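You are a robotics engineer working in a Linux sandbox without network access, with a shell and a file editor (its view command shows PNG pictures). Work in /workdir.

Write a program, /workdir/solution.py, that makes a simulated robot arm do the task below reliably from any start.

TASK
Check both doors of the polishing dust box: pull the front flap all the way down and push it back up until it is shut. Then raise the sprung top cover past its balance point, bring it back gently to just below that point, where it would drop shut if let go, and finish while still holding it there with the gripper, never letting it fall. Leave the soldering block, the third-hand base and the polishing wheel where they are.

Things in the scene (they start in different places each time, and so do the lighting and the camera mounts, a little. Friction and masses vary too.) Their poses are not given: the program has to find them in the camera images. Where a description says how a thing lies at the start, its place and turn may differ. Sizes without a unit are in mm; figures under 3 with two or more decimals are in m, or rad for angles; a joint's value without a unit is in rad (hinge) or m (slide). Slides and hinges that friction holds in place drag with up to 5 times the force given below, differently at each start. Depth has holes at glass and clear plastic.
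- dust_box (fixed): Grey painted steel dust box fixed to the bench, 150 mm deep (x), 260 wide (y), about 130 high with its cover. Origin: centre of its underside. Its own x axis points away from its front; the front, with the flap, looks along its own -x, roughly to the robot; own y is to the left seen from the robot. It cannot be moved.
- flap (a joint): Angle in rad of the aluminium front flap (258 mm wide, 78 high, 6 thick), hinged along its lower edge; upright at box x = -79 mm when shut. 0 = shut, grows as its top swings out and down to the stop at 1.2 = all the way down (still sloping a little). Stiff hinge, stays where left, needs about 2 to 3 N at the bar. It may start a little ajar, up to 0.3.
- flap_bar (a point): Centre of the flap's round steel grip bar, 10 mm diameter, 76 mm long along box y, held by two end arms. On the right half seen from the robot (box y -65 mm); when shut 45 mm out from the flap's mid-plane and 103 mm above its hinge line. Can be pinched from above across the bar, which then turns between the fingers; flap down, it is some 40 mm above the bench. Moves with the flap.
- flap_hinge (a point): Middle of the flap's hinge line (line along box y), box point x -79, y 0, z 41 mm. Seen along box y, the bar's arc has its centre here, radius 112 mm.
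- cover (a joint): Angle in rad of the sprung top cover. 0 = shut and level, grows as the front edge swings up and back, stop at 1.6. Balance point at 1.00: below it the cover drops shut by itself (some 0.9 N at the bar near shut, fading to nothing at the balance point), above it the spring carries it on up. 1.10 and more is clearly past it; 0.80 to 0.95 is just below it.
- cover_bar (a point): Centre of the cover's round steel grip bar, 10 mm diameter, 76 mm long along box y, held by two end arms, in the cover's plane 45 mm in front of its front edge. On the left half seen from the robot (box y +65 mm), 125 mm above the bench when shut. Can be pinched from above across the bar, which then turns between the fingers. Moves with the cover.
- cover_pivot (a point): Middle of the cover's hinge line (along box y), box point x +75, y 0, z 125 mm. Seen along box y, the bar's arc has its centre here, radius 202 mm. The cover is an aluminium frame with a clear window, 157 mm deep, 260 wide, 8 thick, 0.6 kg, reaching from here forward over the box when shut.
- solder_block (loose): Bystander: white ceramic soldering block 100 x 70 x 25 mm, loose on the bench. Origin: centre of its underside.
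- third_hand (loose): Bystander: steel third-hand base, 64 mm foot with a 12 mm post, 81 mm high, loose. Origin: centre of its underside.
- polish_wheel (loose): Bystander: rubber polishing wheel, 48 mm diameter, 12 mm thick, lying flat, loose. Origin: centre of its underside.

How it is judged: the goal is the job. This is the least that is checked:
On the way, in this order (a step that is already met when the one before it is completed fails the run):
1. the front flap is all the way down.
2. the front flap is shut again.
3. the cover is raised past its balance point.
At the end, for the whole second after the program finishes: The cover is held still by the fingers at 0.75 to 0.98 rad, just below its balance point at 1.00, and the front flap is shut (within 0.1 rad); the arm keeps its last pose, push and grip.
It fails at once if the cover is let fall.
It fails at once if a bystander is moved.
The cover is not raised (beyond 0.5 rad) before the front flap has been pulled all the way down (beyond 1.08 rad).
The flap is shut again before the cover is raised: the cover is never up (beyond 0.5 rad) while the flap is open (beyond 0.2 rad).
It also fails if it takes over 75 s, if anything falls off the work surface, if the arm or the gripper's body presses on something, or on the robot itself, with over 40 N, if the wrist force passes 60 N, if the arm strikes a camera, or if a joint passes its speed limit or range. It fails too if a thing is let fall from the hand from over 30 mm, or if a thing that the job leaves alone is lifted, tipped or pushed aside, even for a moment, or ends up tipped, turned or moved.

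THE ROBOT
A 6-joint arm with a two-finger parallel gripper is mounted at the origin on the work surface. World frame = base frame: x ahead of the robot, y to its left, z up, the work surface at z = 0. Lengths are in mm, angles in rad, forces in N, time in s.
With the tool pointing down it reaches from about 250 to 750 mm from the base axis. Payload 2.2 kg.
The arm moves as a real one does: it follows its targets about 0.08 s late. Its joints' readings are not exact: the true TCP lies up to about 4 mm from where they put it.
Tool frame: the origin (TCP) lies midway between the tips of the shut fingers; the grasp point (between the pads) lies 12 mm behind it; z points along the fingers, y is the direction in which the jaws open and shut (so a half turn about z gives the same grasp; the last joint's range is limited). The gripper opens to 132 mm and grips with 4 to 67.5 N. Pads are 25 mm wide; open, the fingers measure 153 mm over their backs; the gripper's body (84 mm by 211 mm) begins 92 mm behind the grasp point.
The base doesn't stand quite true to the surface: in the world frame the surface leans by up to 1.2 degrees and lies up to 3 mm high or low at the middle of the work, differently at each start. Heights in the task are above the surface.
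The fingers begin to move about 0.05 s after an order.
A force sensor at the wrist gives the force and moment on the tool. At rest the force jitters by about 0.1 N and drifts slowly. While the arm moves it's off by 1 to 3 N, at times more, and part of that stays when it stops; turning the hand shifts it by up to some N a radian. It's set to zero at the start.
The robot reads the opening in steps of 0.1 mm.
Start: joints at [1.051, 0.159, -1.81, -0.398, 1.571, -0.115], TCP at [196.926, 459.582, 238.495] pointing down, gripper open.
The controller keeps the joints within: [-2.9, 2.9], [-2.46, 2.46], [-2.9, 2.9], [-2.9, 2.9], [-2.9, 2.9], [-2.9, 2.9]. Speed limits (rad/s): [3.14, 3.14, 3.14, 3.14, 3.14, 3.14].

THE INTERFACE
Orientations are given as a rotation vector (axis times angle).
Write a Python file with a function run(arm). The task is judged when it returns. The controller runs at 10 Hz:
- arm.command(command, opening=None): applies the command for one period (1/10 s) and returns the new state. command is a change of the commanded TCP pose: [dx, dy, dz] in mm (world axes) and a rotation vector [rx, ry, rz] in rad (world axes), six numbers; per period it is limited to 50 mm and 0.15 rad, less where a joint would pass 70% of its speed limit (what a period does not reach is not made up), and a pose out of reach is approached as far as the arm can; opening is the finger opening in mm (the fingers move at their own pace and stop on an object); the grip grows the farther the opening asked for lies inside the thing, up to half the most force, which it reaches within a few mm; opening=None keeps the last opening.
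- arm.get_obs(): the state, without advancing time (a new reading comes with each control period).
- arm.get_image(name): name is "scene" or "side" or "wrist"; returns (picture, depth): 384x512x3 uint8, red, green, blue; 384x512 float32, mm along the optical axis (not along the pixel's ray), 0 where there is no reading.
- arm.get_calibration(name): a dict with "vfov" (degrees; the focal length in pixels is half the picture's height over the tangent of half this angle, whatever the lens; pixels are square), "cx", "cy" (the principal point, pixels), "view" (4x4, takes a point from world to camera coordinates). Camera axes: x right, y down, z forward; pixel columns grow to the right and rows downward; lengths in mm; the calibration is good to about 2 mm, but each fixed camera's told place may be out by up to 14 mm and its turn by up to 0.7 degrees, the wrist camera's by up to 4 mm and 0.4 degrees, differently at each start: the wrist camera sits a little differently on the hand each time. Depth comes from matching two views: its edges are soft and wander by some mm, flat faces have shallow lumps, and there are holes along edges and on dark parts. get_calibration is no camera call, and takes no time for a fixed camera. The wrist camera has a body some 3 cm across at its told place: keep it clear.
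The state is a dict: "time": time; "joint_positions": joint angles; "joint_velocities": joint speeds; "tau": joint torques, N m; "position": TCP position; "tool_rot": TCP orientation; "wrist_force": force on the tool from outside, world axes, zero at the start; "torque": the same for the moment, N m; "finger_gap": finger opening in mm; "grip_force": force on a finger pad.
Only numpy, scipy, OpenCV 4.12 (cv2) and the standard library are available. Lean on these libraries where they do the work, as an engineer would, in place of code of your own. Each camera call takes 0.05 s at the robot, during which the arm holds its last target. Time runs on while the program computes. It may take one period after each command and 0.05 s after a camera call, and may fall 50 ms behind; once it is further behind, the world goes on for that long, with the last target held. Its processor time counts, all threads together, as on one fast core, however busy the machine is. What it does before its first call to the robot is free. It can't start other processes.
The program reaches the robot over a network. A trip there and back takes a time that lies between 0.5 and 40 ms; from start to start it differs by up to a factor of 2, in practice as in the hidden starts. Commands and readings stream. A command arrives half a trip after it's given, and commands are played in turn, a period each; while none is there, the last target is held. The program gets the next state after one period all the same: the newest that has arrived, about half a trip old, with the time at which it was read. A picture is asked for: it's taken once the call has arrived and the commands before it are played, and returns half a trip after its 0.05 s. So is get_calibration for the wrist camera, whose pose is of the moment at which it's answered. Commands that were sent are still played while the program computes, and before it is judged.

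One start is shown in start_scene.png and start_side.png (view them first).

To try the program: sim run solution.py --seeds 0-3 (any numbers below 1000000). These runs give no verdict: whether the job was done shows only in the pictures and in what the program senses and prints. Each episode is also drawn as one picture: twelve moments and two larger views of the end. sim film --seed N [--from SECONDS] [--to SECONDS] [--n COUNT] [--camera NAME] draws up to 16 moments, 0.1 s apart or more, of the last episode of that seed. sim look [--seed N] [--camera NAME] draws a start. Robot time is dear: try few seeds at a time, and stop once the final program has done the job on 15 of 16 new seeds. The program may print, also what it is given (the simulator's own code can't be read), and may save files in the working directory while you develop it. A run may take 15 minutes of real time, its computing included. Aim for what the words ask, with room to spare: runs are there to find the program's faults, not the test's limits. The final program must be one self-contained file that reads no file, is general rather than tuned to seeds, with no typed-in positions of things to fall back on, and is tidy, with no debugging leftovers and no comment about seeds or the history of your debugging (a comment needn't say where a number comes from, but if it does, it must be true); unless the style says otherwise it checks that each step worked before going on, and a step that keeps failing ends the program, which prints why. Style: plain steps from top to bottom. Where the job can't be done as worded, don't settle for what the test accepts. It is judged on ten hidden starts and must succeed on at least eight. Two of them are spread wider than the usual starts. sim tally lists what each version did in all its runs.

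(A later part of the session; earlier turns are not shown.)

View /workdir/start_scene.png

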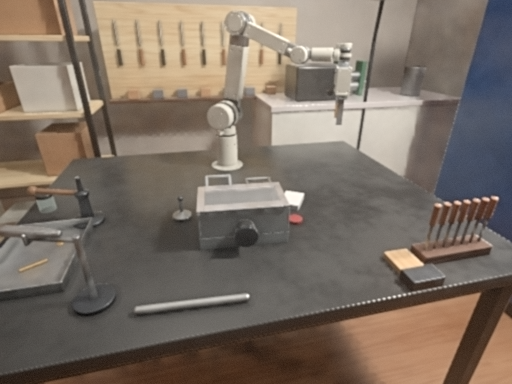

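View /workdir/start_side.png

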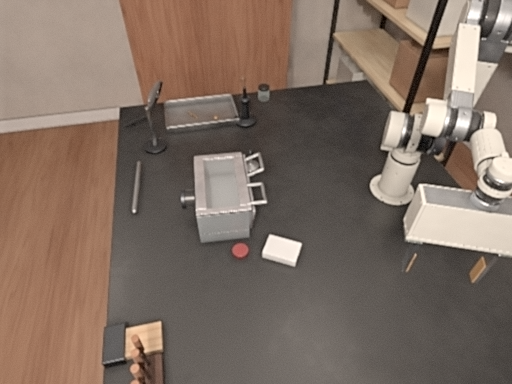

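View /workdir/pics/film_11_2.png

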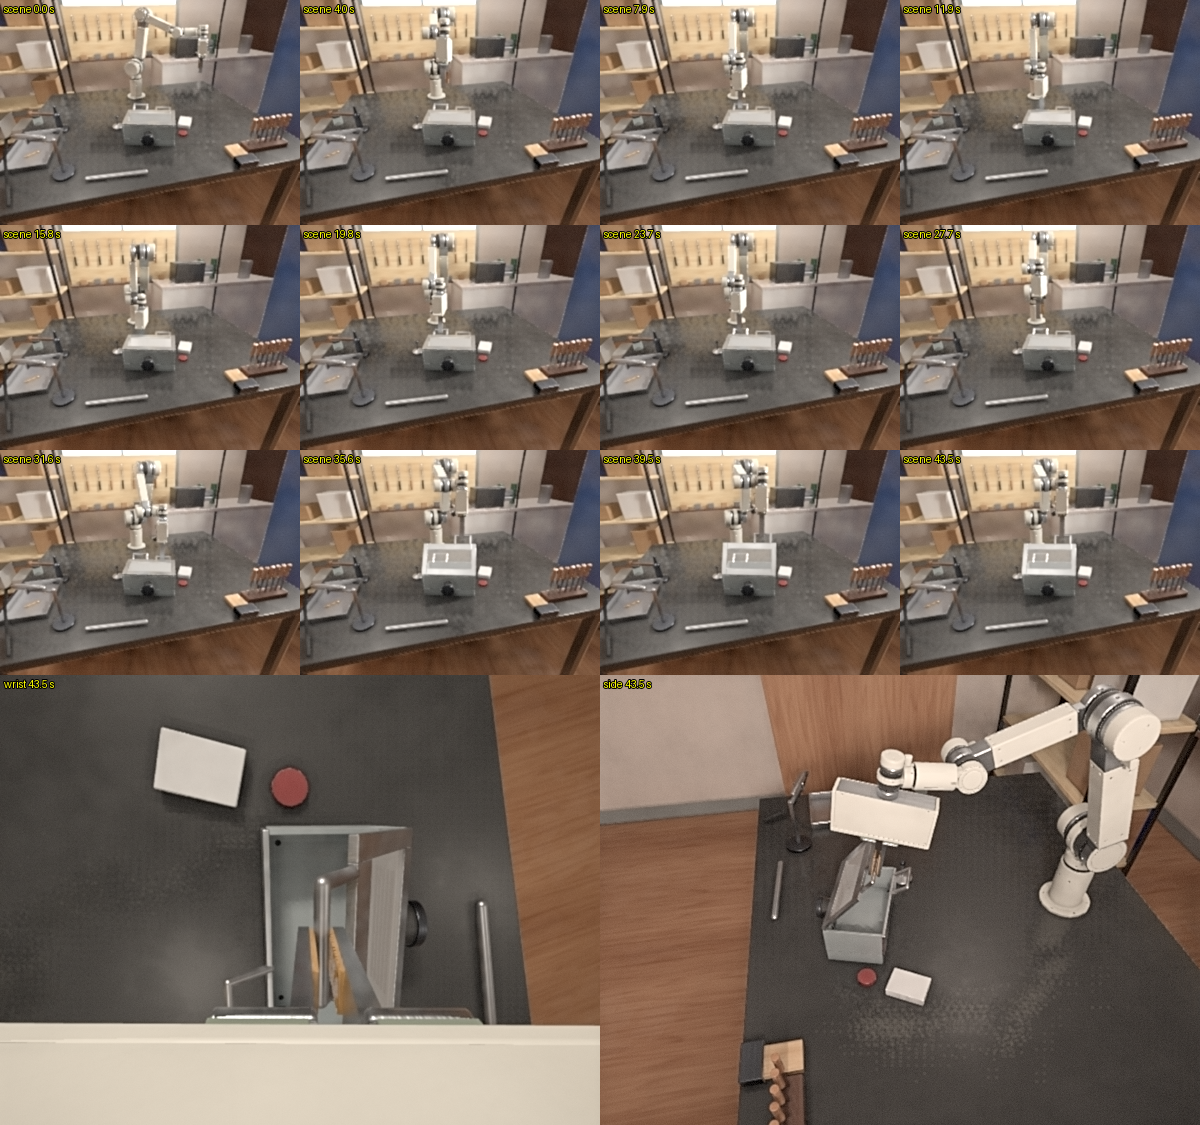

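```bash
cd /workdir; cat > dev/j.py <<'E'
import pickle,sys,numpy as np,cv2
from scipy.spatial.transform import Rotation as Rot
from scipy.optimize import least_squares
np.set_printoptions(precision=1,suppress=True,linewidth=170)
def fk(q,p):
    R=Rot.from_euler('z',q[0]); x=np.array([0,0,p[0]])+R.apply([0,p[1],0])
    R=R*Rot.from_euler('y',q[1]); x=x+R.apply([0,0,p[2]])
    R=R*Rot.from_euler('y',-q[2]); x=x+R.apply([0,0,p[3]])
    R=R*Rot.from_euler('y',q[3]); x=x+R.apply([0,0,p[4]])
    R=R*Rot.from_euler('z',p[6]*(q[4]-np.pi/2)); x=x+R.apply([p[5],0,0])
    R=R*Rot.from_euler('x',p[7]*q[5])
    return x,R
L=pickle.load(open(sys.argv[1],'rb'))
D=pickle.load(open('dev/e0.pkl','rb')); S=[l[2] for l in D['log']][::5]
best=None
for s5 in(1,-1):
  for s6 in (1,-1):
    r=least_squares(lambda p:np.concatenate([fk(s['joint_positions'],np.r_[p,s5,s6])[0]-s['position'] for s in S]),[247,57,371,293,168,261.])
    p=np.r_[r.x,s5,s6]; E=Rot.concatenate([fk(s['joint_positions'],p)[1].inv()*Rot.from_rotvec(s['tool_rot']) for s in S]); c=r.cost+(E*E[0].inv()).magnitude().sum()
    if best is None or c<best[0]: best=(c,p,E[0])
print(best[:2]); _,p,E=best
pos=np.array([196.926,459.582,238.495]); q=np.array([1.051,0.159,-1.81,-0.398,1.571,-0.115]); R=fk(q,p)[1]
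out=[]
for l in L:
    pos=pos+l['cmd'][:3]; R=Rot.from_rotvec(l['cmd'][3:])*R
    def f(q):
        x,r=fk(q,p); return np.r_[x-pos,300*(r*R.inv()).as_rotvec()]
    q=least_squares(f,q).x; out.append(np.r_[l['time'],q,l['joint_positions'],l['tau'],l['wrist_force']])
o=np.array(out); np.save('dev/o.npy',o)
W=1900;img=np.full((6*220+200,W,3),255,np.uint8); X=(o[:,0]/o[-1,0]*(W-10)).astype(int)
def pl(y,y0,sc,col): cv2.polylines(img,[np.c_[X,y0-y*sc].astype(np.int32)],False,col,1)
for j in range(6):
    y0=110+220*j; pl(0*X,y0,1,(180,)*3); pl(o[:,1+j]-o[:,7+j],y0,3000,(0,0,255)); pl(np.gradient(o[:,1+j])*10,y0,300,(255,0,0)); pl(np.gradient(o[:,7+j])*10,y0,300,(0,160,0)); pl(o[:,13+j]-np.median(o[:,13+j]),y0,5,(0,0,0))
pl(np.linalg.norm(o[:,19:22],axis=1),1500,4,(0,0,0))
for t in range(0,int(o[-1,0]),2): cv2.putText(img,str(t),(int(t/o[-1,0]*(W-10)),1515),0,0.4,(0,0,0))
cv2.imwrite('dev/a.png',img)
E
python dev/j.py dev/log_621_-9.pkl
```

View /workdir/dev/a.png

```text
(np.float64(2.3029997476386614e-14), array([247.2,  57.2, 370.9, 293.3, 167.7, 261.4,   1. ,   1. ]))
```

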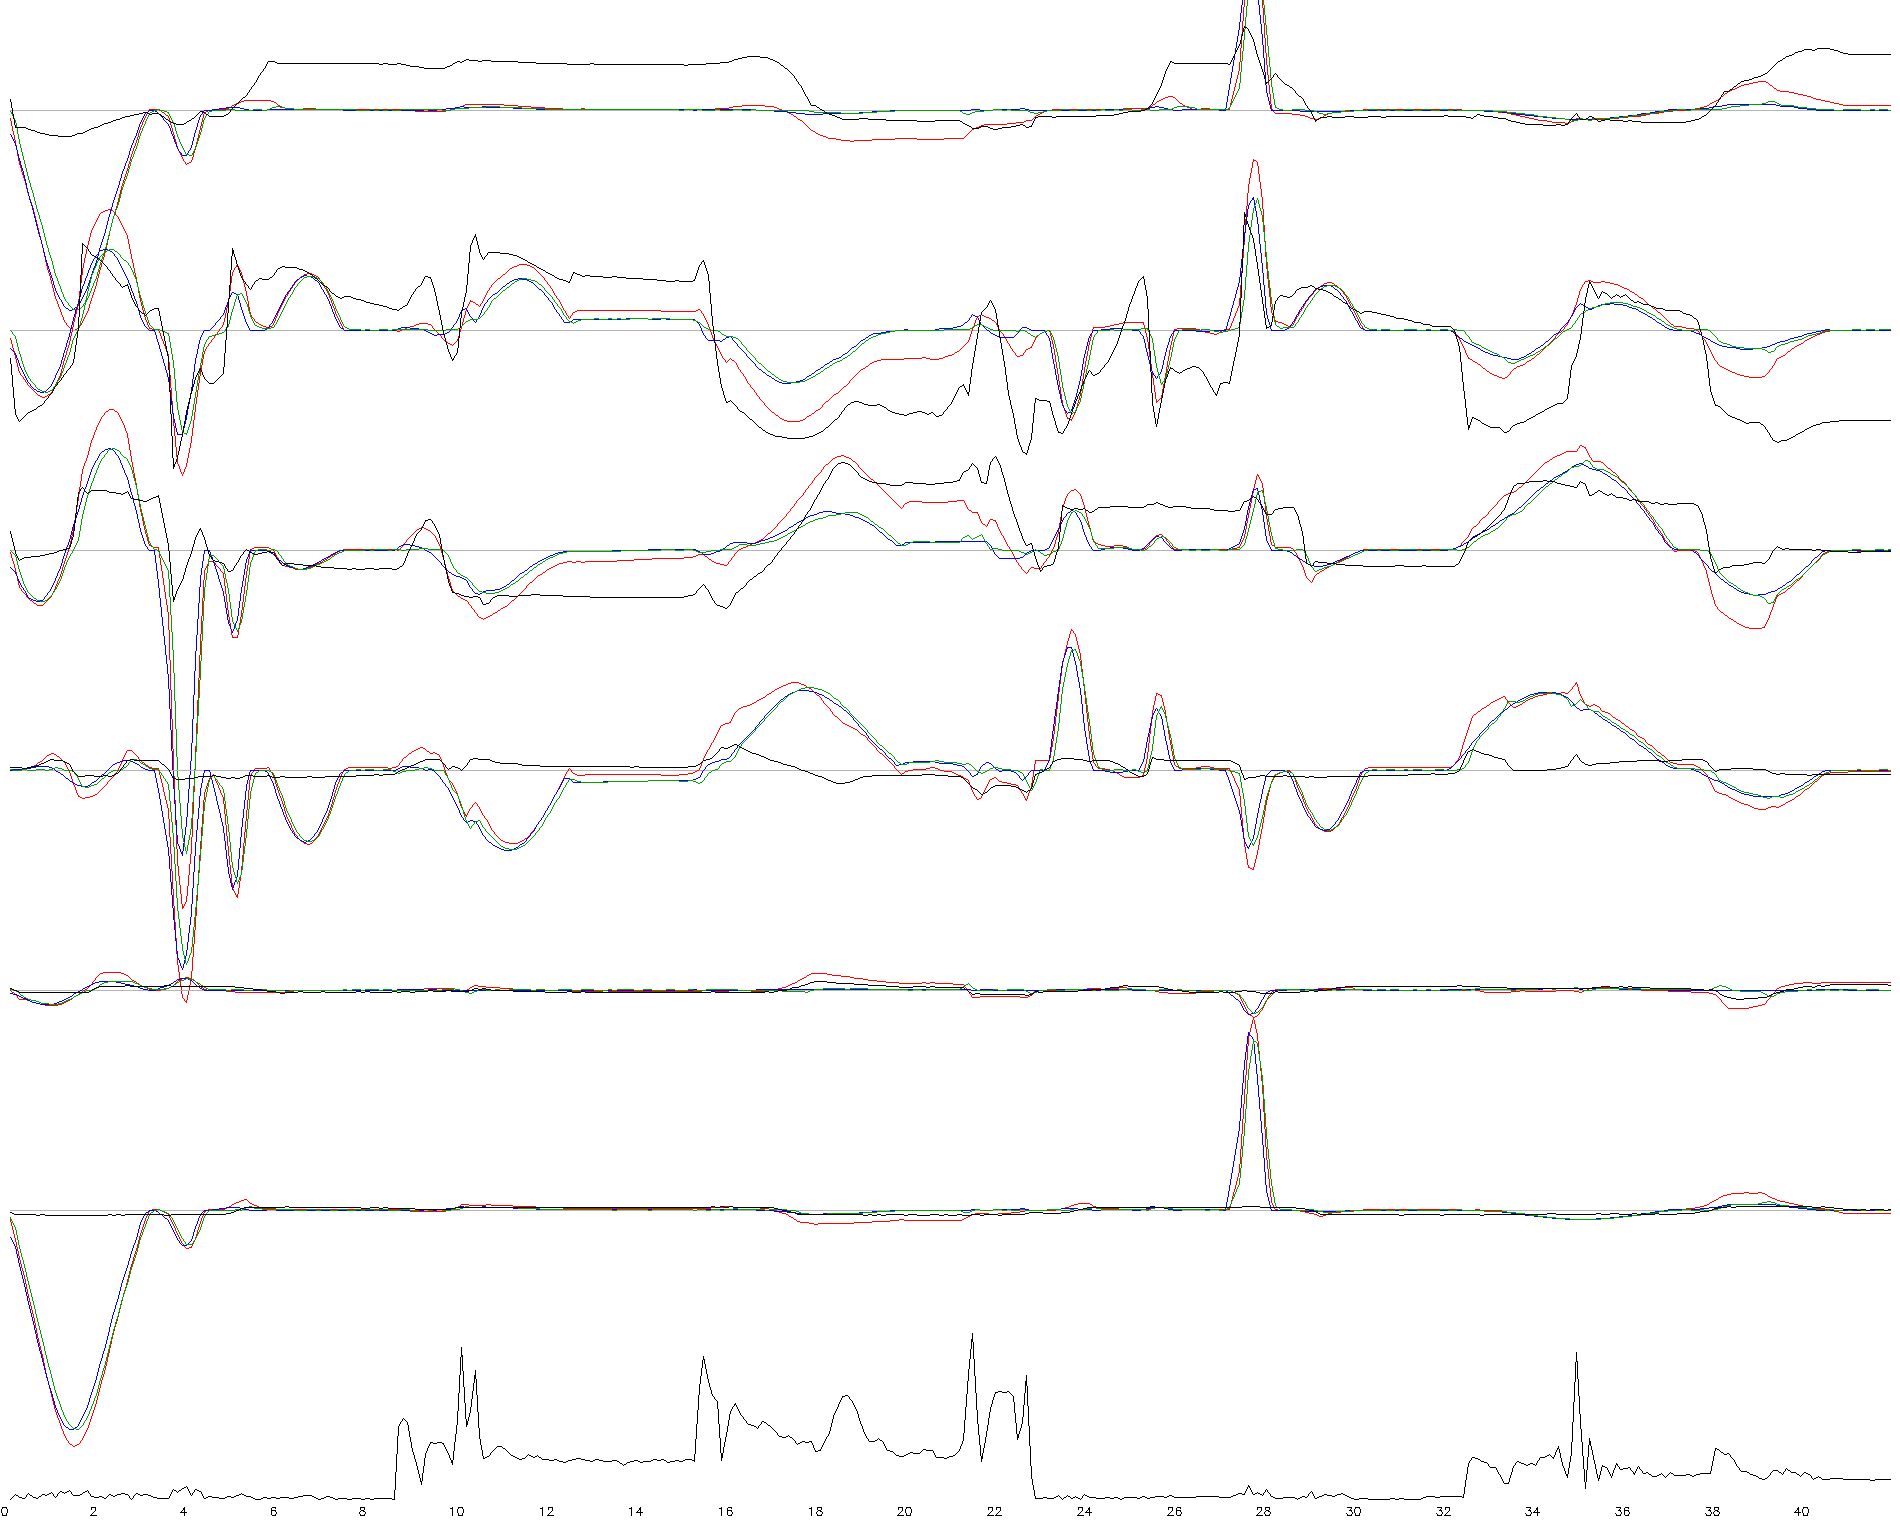

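```bash
cd /workdir; python - <<'E'
import numpy as np,pickle
np.set_printoptions(precision=1,suppress=True,linewidth=190,formatter={'float':lambda x:'%6.1f'%x})
o=np.load('dev/o.npy'); L=pickle.load(open('dev/log_621_-9.pkl','rb'))
for a,b in((8.7,10.9),(15.3,16.3),(20.9,23.2),(32.3,35.8),(37.8,40)):
    for i,r in enumerate(o):
        if a<=r[0]<=b: print('%.1f'%r[0],'dcmd',1000*(r[2:5]-o[i-1,2:5]),'vel',100*L[i]['joint_velocities'][1:4],'err',1000*(r[2:5]-r[8:11]),'tau',r[14:17],'F',r[19:22])
    print()
E
```

```text
8.8 dcmd [   0.0    0.0    0.0] vel [   0.0    0.1   -0.1] err [  -0.3    0.3    0.7] tau [  -8.4    3.3   -4.5] F [  -0.1   -0.2    0.0]
8.9 dcmd [   0.0    0.0    0.0] vel [   0.5    0.6   -3.3] err [  -0.5   -0.1    1.7] tau [  -8.6    3.4   -3.8] F [  15.0   -2.9  -10.4]
9.0 dcmd [   0.7    1.7    1.0] vel [   0.0   -0.1    0.2] err [   0.2    1.6    3.9] tau [  -7.9    4.2   -3.5] F [  16.0   -3.7  -12.0]
9.1 dcmd [   0.7    1.8    1.1] vel [   0.4    0.1   -0.4] err [   0.8    3.4    5.0] tau [  -7.5    6.2   -3.1] F [  15.3   -3.7  -11.2]
9.2 dcmd [   0.7    1.7    1.0] vel [   0.0    0.0    0.0] err [   1.3    5.1    6.1] tau [  -5.4    8.2   -2.7] F [  11.1   -3.1   -4.6]
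9.3 dcmd [   0.5    1.3    0.8] vel [   0.2    0.0    0.1] err [   1.8    6.4    6.9] tau [  -4.3   10.2   -2.2] F [   8.7   -2.9   -1.3]
9.4 dcmd [   0.4    1.1    0.6] vel [   0.1    0.2    0.1] err [   2.1    7.3    7.4] tau [  -3.5   11.2   -1.9] F [   3.0   -1.5    2.1]
9.5 dcmd [   0.1    0.4    0.2] vel [   0.0    1.0    2.0] err [   2.1    7.1    6.8] tau [  -2.0   13.1   -1.4] F [  -6.7   -0.4    9.0]
9.6 dcmd [  -0.2   -0.5   -0.3] vel [   0.1    0.0    0.0] err [   1.9    6.2    5.5] tau [  -2.0   13.3   -1.4] F [  -9.0   -0.2   11.0]
9.7 dcmd [  -1.8   -1.3    0.5] vel [  -0.1    0.1    0.1] err [   0.1    4.8    6.0] tau [  -4.6   12.3   -1.4] F [  -9.0   -0.1   11.0]
9.8 dcmd [  -1.7   -3.0   -1.3] vel [   0.0    0.1    0.0] err [  -1.6    1.8    4.7] tau [  -9.1   10.0   -1.5] F [  -8.9   -0.1   11.2]
9.9 dcmd [  -1.6   -4.7   -3.1] vel [   0.1    0.1    0.0] err [  -3.2   -2.9    1.6] tau [ -13.1    5.6   -2.2] F [  -9.0   -0.0   11.0]
10.0 dcmd [  -1.3   -6.4   -5.0] vel [  -0.1   -1.0   -2.3] err [  -4.5   -9.1   -3.1] tau [ -16.6    0.9   -3.5] F [  -2.9   -0.9   11.2]
10.1 dcmd [  -0.5   -7.8   -7.3] vel [   0.1   -5.2   -6.4] err [  -5.2  -13.6   -4.7] tau [ -18.7   -1.4   -2.8] F [   8.5   -2.2    0.8]
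10.2 dcmd [   1.9   -8.6  -10.6] vel [   0.2   -7.8   -8.8] err [  -3.4  -15.2   -8.2] tau [ -17.2   -1.5   -3.0] F [  17.4   -0.0   -9.7]
10.3 dcmd [   4.6   -9.2  -13.7] vel [   0.3   -8.6  -10.4] err [   0.8  -16.3  -12.5] tau [  -9.3   -2.0   -3.6] F [  29.0   -3.0  -24.8]
10.4 dcmd [   8.2   -9.2  -17.4] vel [   3.1   -9.1  -18.3] err [   6.9  -16.7  -15.6] tau [  -4.6   -2.2   -2.7] F [  16.4   -3.1   -7.6]
10.5 dcmd [   6.2  -11.2  -17.4] vel [   3.2  -10.1  -20.2] err [   9.7  -18.4  -12.9] tau [   4.2   -2.3   -1.4] F [  -6.2   -1.2   21.3]
10.6 dcmd [   2.5  -13.9  -16.4] vel [   3.3  -12.9  -16.5] err [   8.8  -21.0  -10.7] tau [   6.6   -2.0   -1.2] F [ -13.0   -0.7   29.6]
10.7 dcmd [   2.4  -15.3  -17.6] vel [   3.9  -13.9  -16.8] err [   7.7  -22.5  -12.4] tau [   3.1   -2.3   -1.6] F [  -0.2   -0.1   15.9]
10.8 dcmd [   6.5  -14.3  -20.8] vel [   4.8  -14.2  -19.1] err [  10.0  -23.0  -15.1] tau [   1.6   -3.7   -1.4] F [   6.8   -2.0    7.8]
10.9 dcmd [   9.3  -13.7  -23.0] vel [   7.6  -14.2  -21.6] err [  13.2  -22.3  -17.6] tau [   2.9   -3.5   -1.4] F [   5.8   -2.1    9.1]

15.4 dcmd [   3.6    0.2   -3.4] vel [   3.7   -0.0   -3.6] err [   6.3   -2.4   -1.2] tau [  -2.8   -2.0   -2.9] F [  -2.2    0.5    9.7]
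15.5 dcmd [   3.6    0.3   -3.3] vel [   3.8    0.2   -3.5] err [   6.3   -2.1   -0.9] tau [  -2.6   -1.7   -2.9] F [  -1.3    0.6    9.4]
15.6 dcmd [   3.6    0.3   -3.3] vel [   2.2   -1.0   -4.7] err [   7.0   -1.4    0.2] tau [   0.3   -0.6   -2.4] F [ -12.7    2.6   25.1]
15.7 dcmd [   0.3   -1.2   -1.4] vel [   1.3   -1.1   -3.8] err [   5.1   -1.4    3.7] tau [   1.3    0.3   -1.6] F [ -16.3    3.1   31.8]
15.8 dcmd [  -3.3   -1.9    1.4] vel [   0.1   -0.2   -0.3] err [   1.3   -2.7    6.9] tau [  -1.8   -0.9   -1.6] F [ -11.7    2.4   27.1]
15.9 dcmd [  -3.4   -1.4    2.1] vel [   0.1   -0.2   -0.1] err [  -2.0   -3.9    9.2] tau [ -10.8   -2.7   -1.0] F [  -7.3    2.0   24.9]
16.0 dcmd [  -3.5   -0.8    2.8] vel [  -0.1    0.0   -0.1] err [  -5.6   -4.6   12.0] tau [ -19.2   -3.9   -0.0] F [  -4.5    1.6   24.1]
16.1 dcmd [  -3.6   -0.4    3.2] vel [  -1.1    0.3    1.8] err [  -8.6   -4.9   14.8] tau [ -24.0   -4.2    0.9] F [   2.3    1.1    9.6]
16.2 dcmd [  -3.7    0.1    3.8] vel [  -2.0    0.4    3.6] err [ -10.7   -5.2   15.6] tau [ -27.1   -4.6    0.7] F [  15.9   -0.6   -3.8]
16.3 dcmd [  -1.3    2.0    3.3] vel [  -2.5    0.1    2.8] err [  -9.6   -3.4   15.9] tau [ -26.7   -3.7    1.0] F [  20.8   -1.4   -7.3]

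21.0 dcmd [   0.4    2.7    2.3] vel [  -0.1    2.6    2.7] err [  -9.4   16.0   -0.2] tau [ -29.7   20.5   -4.7] F [  -9.2    2.3   -4.6]
21.1 dcmd [   0.4    2.7    2.3] vel [  -0.0    2.6    2.4] err [  -9.0   16.0   -0.4] tau [ -28.6   20.6   -4.7] F [  -8.4    2.7   -5.5]
21.2 dcmd [   0.5    2.7    2.2] vel [   0.1    2.6    2.3] err [  -8.5   16.1   -0.7] tau [ -27.5   20.7   -4.8] F [  -7.9    2.3   -6.9]
21.3 dcmd [   0.7    2.7    2.0] vel [   0.1    2.6    2.5] err [  -7.9   16.2   -1.0] tau [ -26.1   20.9   -4.9] F [  -6.6    2.3   -8.5]
21.4 dcmd [   1.0    2.7    1.7] vel [   0.1    2.6    2.1] err [  -7.0   16.4   -1.7] tau [ -24.1   21.2   -5.0] F [  -5.2    1.9  -11.1]
21.5 dcmd [   1.4    2.7    1.3] vel [   0.3    3.8    1.7] err [  -5.6   16.5   -2.4] tau [ -23.5   22.6   -5.3] F [  -3.4    1.5  -14.7]
21.6 dcmd [   2.0    2.8    0.8] vel [   0.5    6.4    2.1] err [  -4.0   13.7   -3.3] tau [ -25.6   23.2   -6.2] F [   6.1    2.3  -30.6]
21.7 dcmd [   4.4    2.9   -1.5] vel [   0.6    2.1    1.0] err [   0.2   12.4   -7.2] tau [ -19.6   24.5   -7.0] F [  11.7    4.0  -39.8]
21.8 dcmd [   5.8    3.0   -2.8] vel [   1.8    4.4   -0.1] err [   4.5   12.4   -9.9] tau [ -13.8   23.5   -7.6] F [  -1.3    4.0  -19.9]
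21.9 dcmd [   2.8    2.8    0.1] vel [   2.1    6.2   -2.3] err [   5.2    9.3   -9.1] tau [  -9.0   20.6   -8.5] F [  -7.3    3.3   -5.4]
22.0 dcmd [   0.7    2.7    2.0] vel [   0.7    0.0   -0.3] err [   4.2    7.8   -5.8] tau [  -8.0   20.5   -8.0] F [ -15.6    5.0    0.3]
22.1 dcmd [  -0.1    2.7    2.8] vel [   0.0    0.5    0.4] err [   3.9   10.3   -3.1] tau [  -6.6   24.7   -7.2] F [ -21.7    5.8    3.8]
22.2 dcmd [  -1.4   -0.0    1.4] vel [  -0.0    0.7    1.4] err [   2.5    9.8   -2.5] tau [  -8.5   25.9   -6.6] F [ -25.8    6.7    4.0]
22.3 dcmd [  -2.3   -2.8   -0.5] vel [   0.1   -0.0    0.0] err [   0.2    6.6   -3.9] tau [ -13.4   24.6   -6.6] F [ -25.6    6.9    5.2]
22.4 dcmd [  -2.4   -2.8   -0.3] vel [  -0.0    0.0    0.0] err [  -2.2    3.8   -4.2] tau [ -19.3   21.3   -6.7] F [ -25.6    6.7    5.3]
22.5 dcmd [  -2.4   -2.8   -0.3] vel [   0.1    0.0   -0.0] err [  -4.6    1.1   -4.6] tau [ -25.2   18.1   -6.8] F [ -25.7    6.6    5.4]
22.6 dcmd [  -2.5   -2.8   -0.3] vel [  -0.5   -0.1    0.2] err [  -7.1   -1.7   -4.9] tau [ -29.7   14.7   -6.9] F [ -24.7    6.5    3.9]
22.7 dcmd [  -2.2   -2.8   -0.5] vel [  -0.3   -0.3   -0.3] err [  -8.9   -4.1   -5.3] tau [ -34.1   12.4   -7.0] F [  -9.7    4.6  -10.6]
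22.8 dcmd [   0.1   -2.7   -2.7] vel [   0.0   -0.2   -0.2] err [  -8.5   -6.5   -7.9] tau [ -36.9    9.7   -7.7] F [   2.7    2.9  -18.9]
22.9 dcmd [   1.8   -2.5   -4.3] vel [   0.0   -2.3   -4.4] err [  -6.5   -7.7  -10.2] tau [ -37.4    8.1   -8.1] F [  13.6    1.5  -27.9]
23.0 dcmd [   0.0    0.0    0.0] vel [  -6.0    1.9   -9.7] err [  -6.0   -5.8   -5.5] tau [ -34.3    8.4   -7.3] F [  -3.8   -0.1   -4.5]
23.1 dcmd [   0.0    0.0    0.0] vel [  -2.9    0.3   -0.1] err [  -2.9   -6.1    3.2] tau [ -26.3    5.7   -4.5] F [  -0.1   -0.2    0.2]
23.2 dcmd [   0.0    0.0    0.0] vel [  -1.0    0.1   -0.1] err [  -1.2   -6.0    3.3] tau [ -26.6    2.9   -4.0] F [   0.0   -0.4    0.2]

32.3 dcmd [   0.0    0.0    0.0] vel [   0.0   -0.0    0.0] err [  -0.2    0.3    0.8] tau [ -11.9    3.9   -4.3] F [   0.8   -0.4   -0.0]
32.4 dcmd [  -0.6    0.3    0.9] vel [   0.1    0.0   -0.1] err [  -0.8    0.5    1.7] tau [ -12.6    4.0   -4.3] F [   0.8   -0.1   -0.1]
32.5 dcmd [  -1.8    0.8    2.6] vel [   0.0   -0.0    0.0] err [  -2.7    1.3    4.3] tau [ -16.0    4.6   -3.6] F [   0.8   -0.2   -0.1]
32.6 dcmd [  -3.0    1.4    4.4] vel [   0.0   -0.0   -0.1] err [  -5.6    2.8    8.7] tau [ -23.8    6.3   -1.9] F [   0.7   -0.1   -0.1]
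32.7 dcmd [  -4.1    2.0    6.2] vel [  -2.2    0.2    2.3] err [  -9.5    4.5   13.8] tau [ -32.5    9.0    0.1] F [   9.0    0.4   -1.2]
32.8 dcmd [  -4.6    3.8    8.4] vel [  -4.5    2.5    7.1] err [ -10.2    7.1   17.9] tau [ -30.0    9.5    0.5] F [  10.6    0.7   -1.4]
32.9 dcmd [  -5.4    4.7   10.1] vel [  -4.8    3.6    9.9] err [ -11.0    8.6   19.2] tau [ -30.5   10.1    0.1] F [  10.3    0.3   -2.1]
33.0 dcmd [  -6.3    5.5   11.8] vel [  -5.5    4.4   11.5] err [ -12.3   10.1   20.2] tau [ -31.1   10.7   -0.2] F [   9.5    0.9   -1.9]
33.1 dcmd [  -7.2    6.2   13.4] vel [  -6.5    5.1   13.4] err [ -13.4   11.6   21.2] tau [ -31.6   11.5   -0.4] F [   8.7    0.5   -3.2]
33.2 dcmd [  -7.9    7.1   14.9] vel [  -7.3    5.8   14.8] err [ -14.3   13.1   22.1] tau [ -32.0   12.2   -0.7] F [   7.6    0.2   -3.1]
33.3 dcmd [  -8.5    8.0   16.4] vel [  -7.9    6.8   16.4] err [ -15.2   14.7   23.0] tau [ -32.1   13.2   -1.0] F [   7.2    1.7   -3.1]
33.4 dcmd [  -8.8    9.1   17.9] vel [  -8.5    7.9   18.0] err [ -15.7   16.5   24.0] tau [ -32.1   14.0   -1.3] F [   5.6    1.0   -3.0]
33.5 dcmd [  -9.2   10.1   19.2] vel [  -9.1    9.2   20.4] err [ -16.1   18.3   24.6] tau [ -33.1   15.3   -1.4] F [   2.7    1.2   -2.9]
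33.6 dcmd [  -9.4   11.0   20.4] vel [ -11.3   10.5   21.7] err [ -15.0   18.7   22.5] tau [ -32.9   17.4   -2.6] F [  -2.8    1.5   -2.7]
33.7 dcmd [  -9.6   11.9   21.5] vel [ -11.4   12.3   23.2] err [ -13.2   19.2   20.8] tau [ -31.7   19.9   -3.6] F [  -8.2   -0.8   -1.9]
33.8 dcmd [  -9.9   12.7   22.5] vel [ -10.1   12.0   22.0] err [ -12.3   20.0   21.0] tau [ -31.3   20.5   -3.7] F [  -9.6    0.0   -1.1]
33.9 dcmd [  -9.5   14.0   23.5] vel [  -9.8   12.5   20.9] err [ -11.7   21.4   22.1] tau [ -31.1   20.6   -3.8] F [  -9.0   -0.4   -1.7]
34.0 dcmd [  -8.8   15.6   24.3] vel [  -9.4   14.8   23.8] err [ -10.9   22.9   23.2] tau [ -30.6   20.7   -3.6] F [  -8.6    0.4    0.1]
34.1 dcmd [  -8.0   17.0   24.9] vel [  -8.5   16.8   25.2] err [  -9.9   24.5   24.0] tau [ -30.1   20.8   -3.6] F [  -9.1    0.5    1.2]
34.2 dcmd [  -7.1   18.4   25.4] vel [  -7.8   17.2   24.3] err [  -8.8   25.9   24.5] tau [ -29.7   20.8   -3.6] F [  -8.6    0.1    0.1]
34.3 dcmd [  -6.0   19.8   25.7] vel [  -6.9   19.3   25.5] err [  -7.3   27.4   24.9] tau [ -29.1   20.9   -3.6] F [ -10.4    0.4    1.8]
34.4 dcmd [  -5.0   21.0   25.9] vel [  -5.4   21.0   25.7] err [  -6.1   28.7   25.2] tau [ -28.6   21.0   -3.6] F [ -10.5    0.7    1.1]
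34.5 dcmd [  -3.8   22.3   25.9] vel [  -4.8   22.0   24.9] err [  -4.6   29.7   25.5] tau [ -28.1   20.9   -3.4] F [ -10.9    1.6    3.0]
34.6 dcmd [  -2.6   23.4   25.9] vel [  -3.4   23.2   26.0] err [  -3.1   30.8   25.6] tau [ -27.6   20.8   -3.4] F [ -10.1    0.7    1.7]
34.7 dcmd [  -1.1   24.4   25.5] vel [  -2.6   23.3   25.0] err [  -1.3   31.6   25.6] tau [ -27.3   20.5   -3.2] F [ -12.8    1.4    3.5]
34.8 dcmd [  -0.2   25.2   25.2] vel [  -0.3   25.5   24.7] err [  -0.1   32.1   25.7] tau [ -27.2   20.3   -3.0] F [  -8.3    0.2    2.7]
34.9 dcmd [   1.5   26.1   24.5] vel [   0.5   26.2   23.2] err [   1.7   32.8   25.6] tau [ -26.3   20.0   -2.8] F [  -5.5    0.7   -0.5]
35.0 dcmd [   3.2   27.0   23.7] vel [   0.3   28.8   24.2] err [   4.5   32.9   26.9] tau [ -19.8   19.9   -1.6] F [   7.9    0.9   -8.8]
35.1 dcmd [   5.8   28.0   22.2] vel [   4.2   27.9   21.9] err [   8.7   32.8   29.2] tau [ -17.7   19.6   -0.4] F [  27.1    1.7  -25.1]
35.2 dcmd [   9.3   29.3   19.8] vel [   5.1   27.2   22.6] err [  13.4   34.8   24.7] tau [ -14.1   20.9   -1.7] F [  14.0    1.5  -13.3]
35.3 dcmd [   8.3   28.5   20.0] vel [   6.4   30.2   21.9] err [  16.1   34.2   21.9] tau [  -6.5   20.2   -2.5] F [  -2.6   -0.7   -1.0]
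35.4 dcmd [   7.2   27.6   20.3] vel [   7.0   30.0   19.9] err [  16.4   31.1   21.2] tau [  -2.8   18.1   -2.7] F [ -12.4   -0.6    9.1]
35.5 dcmd [   6.6   27.0   20.3] vel [   7.4   27.4   19.8] err [  15.8   29.6   21.8] tau [  -4.3   18.3   -2.4] F [  -8.8   -0.3    6.0]
35.6 dcmd [   7.6   26.7   19.0] vel [   7.8   26.4   19.7] err [  16.0   29.6   21.1] tau [  -6.3   19.1   -2.3] F [  -4.3    0.3    2.4]
35.7 dcmd [   8.6   26.3   17.6] vel [   8.9   27.7   18.2] err [  16.2   29.1   19.6] tau [  -4.9   18.6   -2.3] F [  -7.1    0.0    5.0]

37.8 dcmd [  -0.6   -0.6    0.0] vel [   0.0    0.1    0.4] err [  -0.2   -0.7    1.2] tau [ -10.6   16.1   -1.5] F [  -2.2    2.4    5.4]
37.9 dcmd [  -1.5   -2.3   -0.8] vel [  -0.0    0.1   -0.0] err [  -1.7   -3.0    0.3] tau [ -13.2   14.6   -1.5] F [  -2.4    2.5    5.6]
38.0 dcmd [  -2.3   -4.0   -1.7] vel [  -0.0   -0.1   -0.1] err [  -4.1   -7.0   -1.4] tau [ -17.9   11.1   -1.9] F [  -2.4    2.5    5.7]
38.1 dcmd [  -3.1   -5.7   -2.6] vel [  -0.1   -0.1    0.0] err [  -7.2  -12.7   -3.9] tau [ -24.7    5.6   -2.8] F [  -2.4    2.6    5.6]
38.2 dcmd [  -3.8   -7.3   -3.4] vel [  -2.4   -4.1   -0.2] err [ -10.1  -18.4   -7.2] tau [ -27.6    2.4   -3.9] F [  -4.4    3.7   11.6]
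38.3 dcmd [  -4.9   -8.5   -3.6] vel [  -3.9   -8.0   -4.1] err [ -11.8  -20.3   -7.9] tau [ -27.8    3.3   -3.5] F [  -2.7    5.8   10.6]
38.4 dcmd [  -5.3   -9.7   -4.4] vel [  -4.4   -9.1   -4.4] err [ -12.8  -21.4   -8.3] tau [ -28.9    3.6   -3.5] F [  -0.6    8.0    8.1]
38.5 dcmd [  -5.5  -10.9   -5.3] vel [  -4.9  -10.4   -5.0] err [ -13.6  -22.4   -9.0] tau [ -29.7    3.8   -3.4] F [   0.2    9.7    6.5]
38.6 dcmd [  -5.8  -11.9   -6.1] vel [  -5.4  -11.5   -5.6] err [ -14.2  -23.4   -9.8] tau [ -30.1    4.0   -3.4] F [   0.8    8.4    5.6]
38.7 dcmd [  -6.1  -13.0   -6.8] vel [  -5.7  -12.6   -6.5] err [ -14.8  -24.4  -10.5] tau [ -30.4    4.0   -3.4] F [   0.7    6.9    4.8]
38.8 dcmd [  -6.3  -13.8   -7.4] vel [  -6.0  -13.4   -7.3] err [ -15.2  -25.2  -11.1] tau [ -30.7    4.1   -3.2] F [   1.4    5.8    4.0]
38.9 dcmd [  -6.4  -14.4   -8.0] vel [  -6.4  -14.1   -7.4] err [ -15.6  -25.8  -11.5] tau [ -31.2    4.3   -3.3] F [   2.2    5.2    4.2]
39.0 dcmd [  -6.5  -14.8   -8.3] vel [  -6.4  -14.8   -7.6] err [ -15.8  -26.2  -12.1] tau [ -31.0    4.4   -3.3] F [   1.9    5.0    3.3]
39.1 dcmd [  -6.4  -15.0   -8.6] vel [  -6.4  -15.0   -7.8] err [ -15.8  -26.2  -12.7] tau [ -31.1    4.6   -3.4] F [   2.4    4.9    2.7]
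39.2 dcmd [  -6.2  -15.0   -8.8] vel [  -6.2  -15.1   -8.8] err [ -15.7  -26.1  -13.1] tau [ -31.1    4.7   -3.5] F [   1.9    4.5    2.2]
39.3 dcmd [  -6.0  -14.9   -8.9] vel [  -6.4  -16.0   -9.5] err [ -15.6  -25.8  -13.3] tau [ -31.9    4.5   -3.5] F [   2.1    3.9    2.7]
39.4 dcmd [  -5.7  -14.5   -8.8] vel [  -7.5  -18.3  -10.1] err [ -14.2  -23.1  -12.6] tau [ -33.1    5.2   -3.9] F [   4.6    3.7   -0.6]
39.5 dcmd [  -5.1  -14.0   -8.9] vel [  -7.2  -18.3   -8.9] err [ -11.7  -18.5  -12.2] tau [ -34.7    7.1   -4.3] F [   5.4    1.5   -4.9]
39.6 dcmd [  -4.4  -13.4   -8.9] vel [  -5.6  -14.8   -9.2] err [  -9.6  -15.3  -12.4] tau [ -35.0    7.9   -4.5] F [   5.1   -0.8   -5.1]
39.7 dcmd [  -4.0  -12.7   -8.6] vel [  -4.8  -13.0   -9.3] err [  -8.8  -14.6  -11.9] tau [ -34.8    7.2   -4.3] F [   4.7   -1.1   -4.3]
39.8 dcmd [  -3.6  -11.7   -8.0] vel [  -4.4  -13.1   -8.7] err [  -7.8  -13.5  -10.9] tau [ -34.7    7.4   -4.4] F [   5.2   -2.0   -5.5]
39.9 dcmd [  -3.1  -10.6   -7.5] vel [  -3.8  -11.0   -8.1] err [  -6.6  -12.1  -10.2] tau [ -34.1    7.3   -4.6] F [   4.4   -2.3   -4.9]
```

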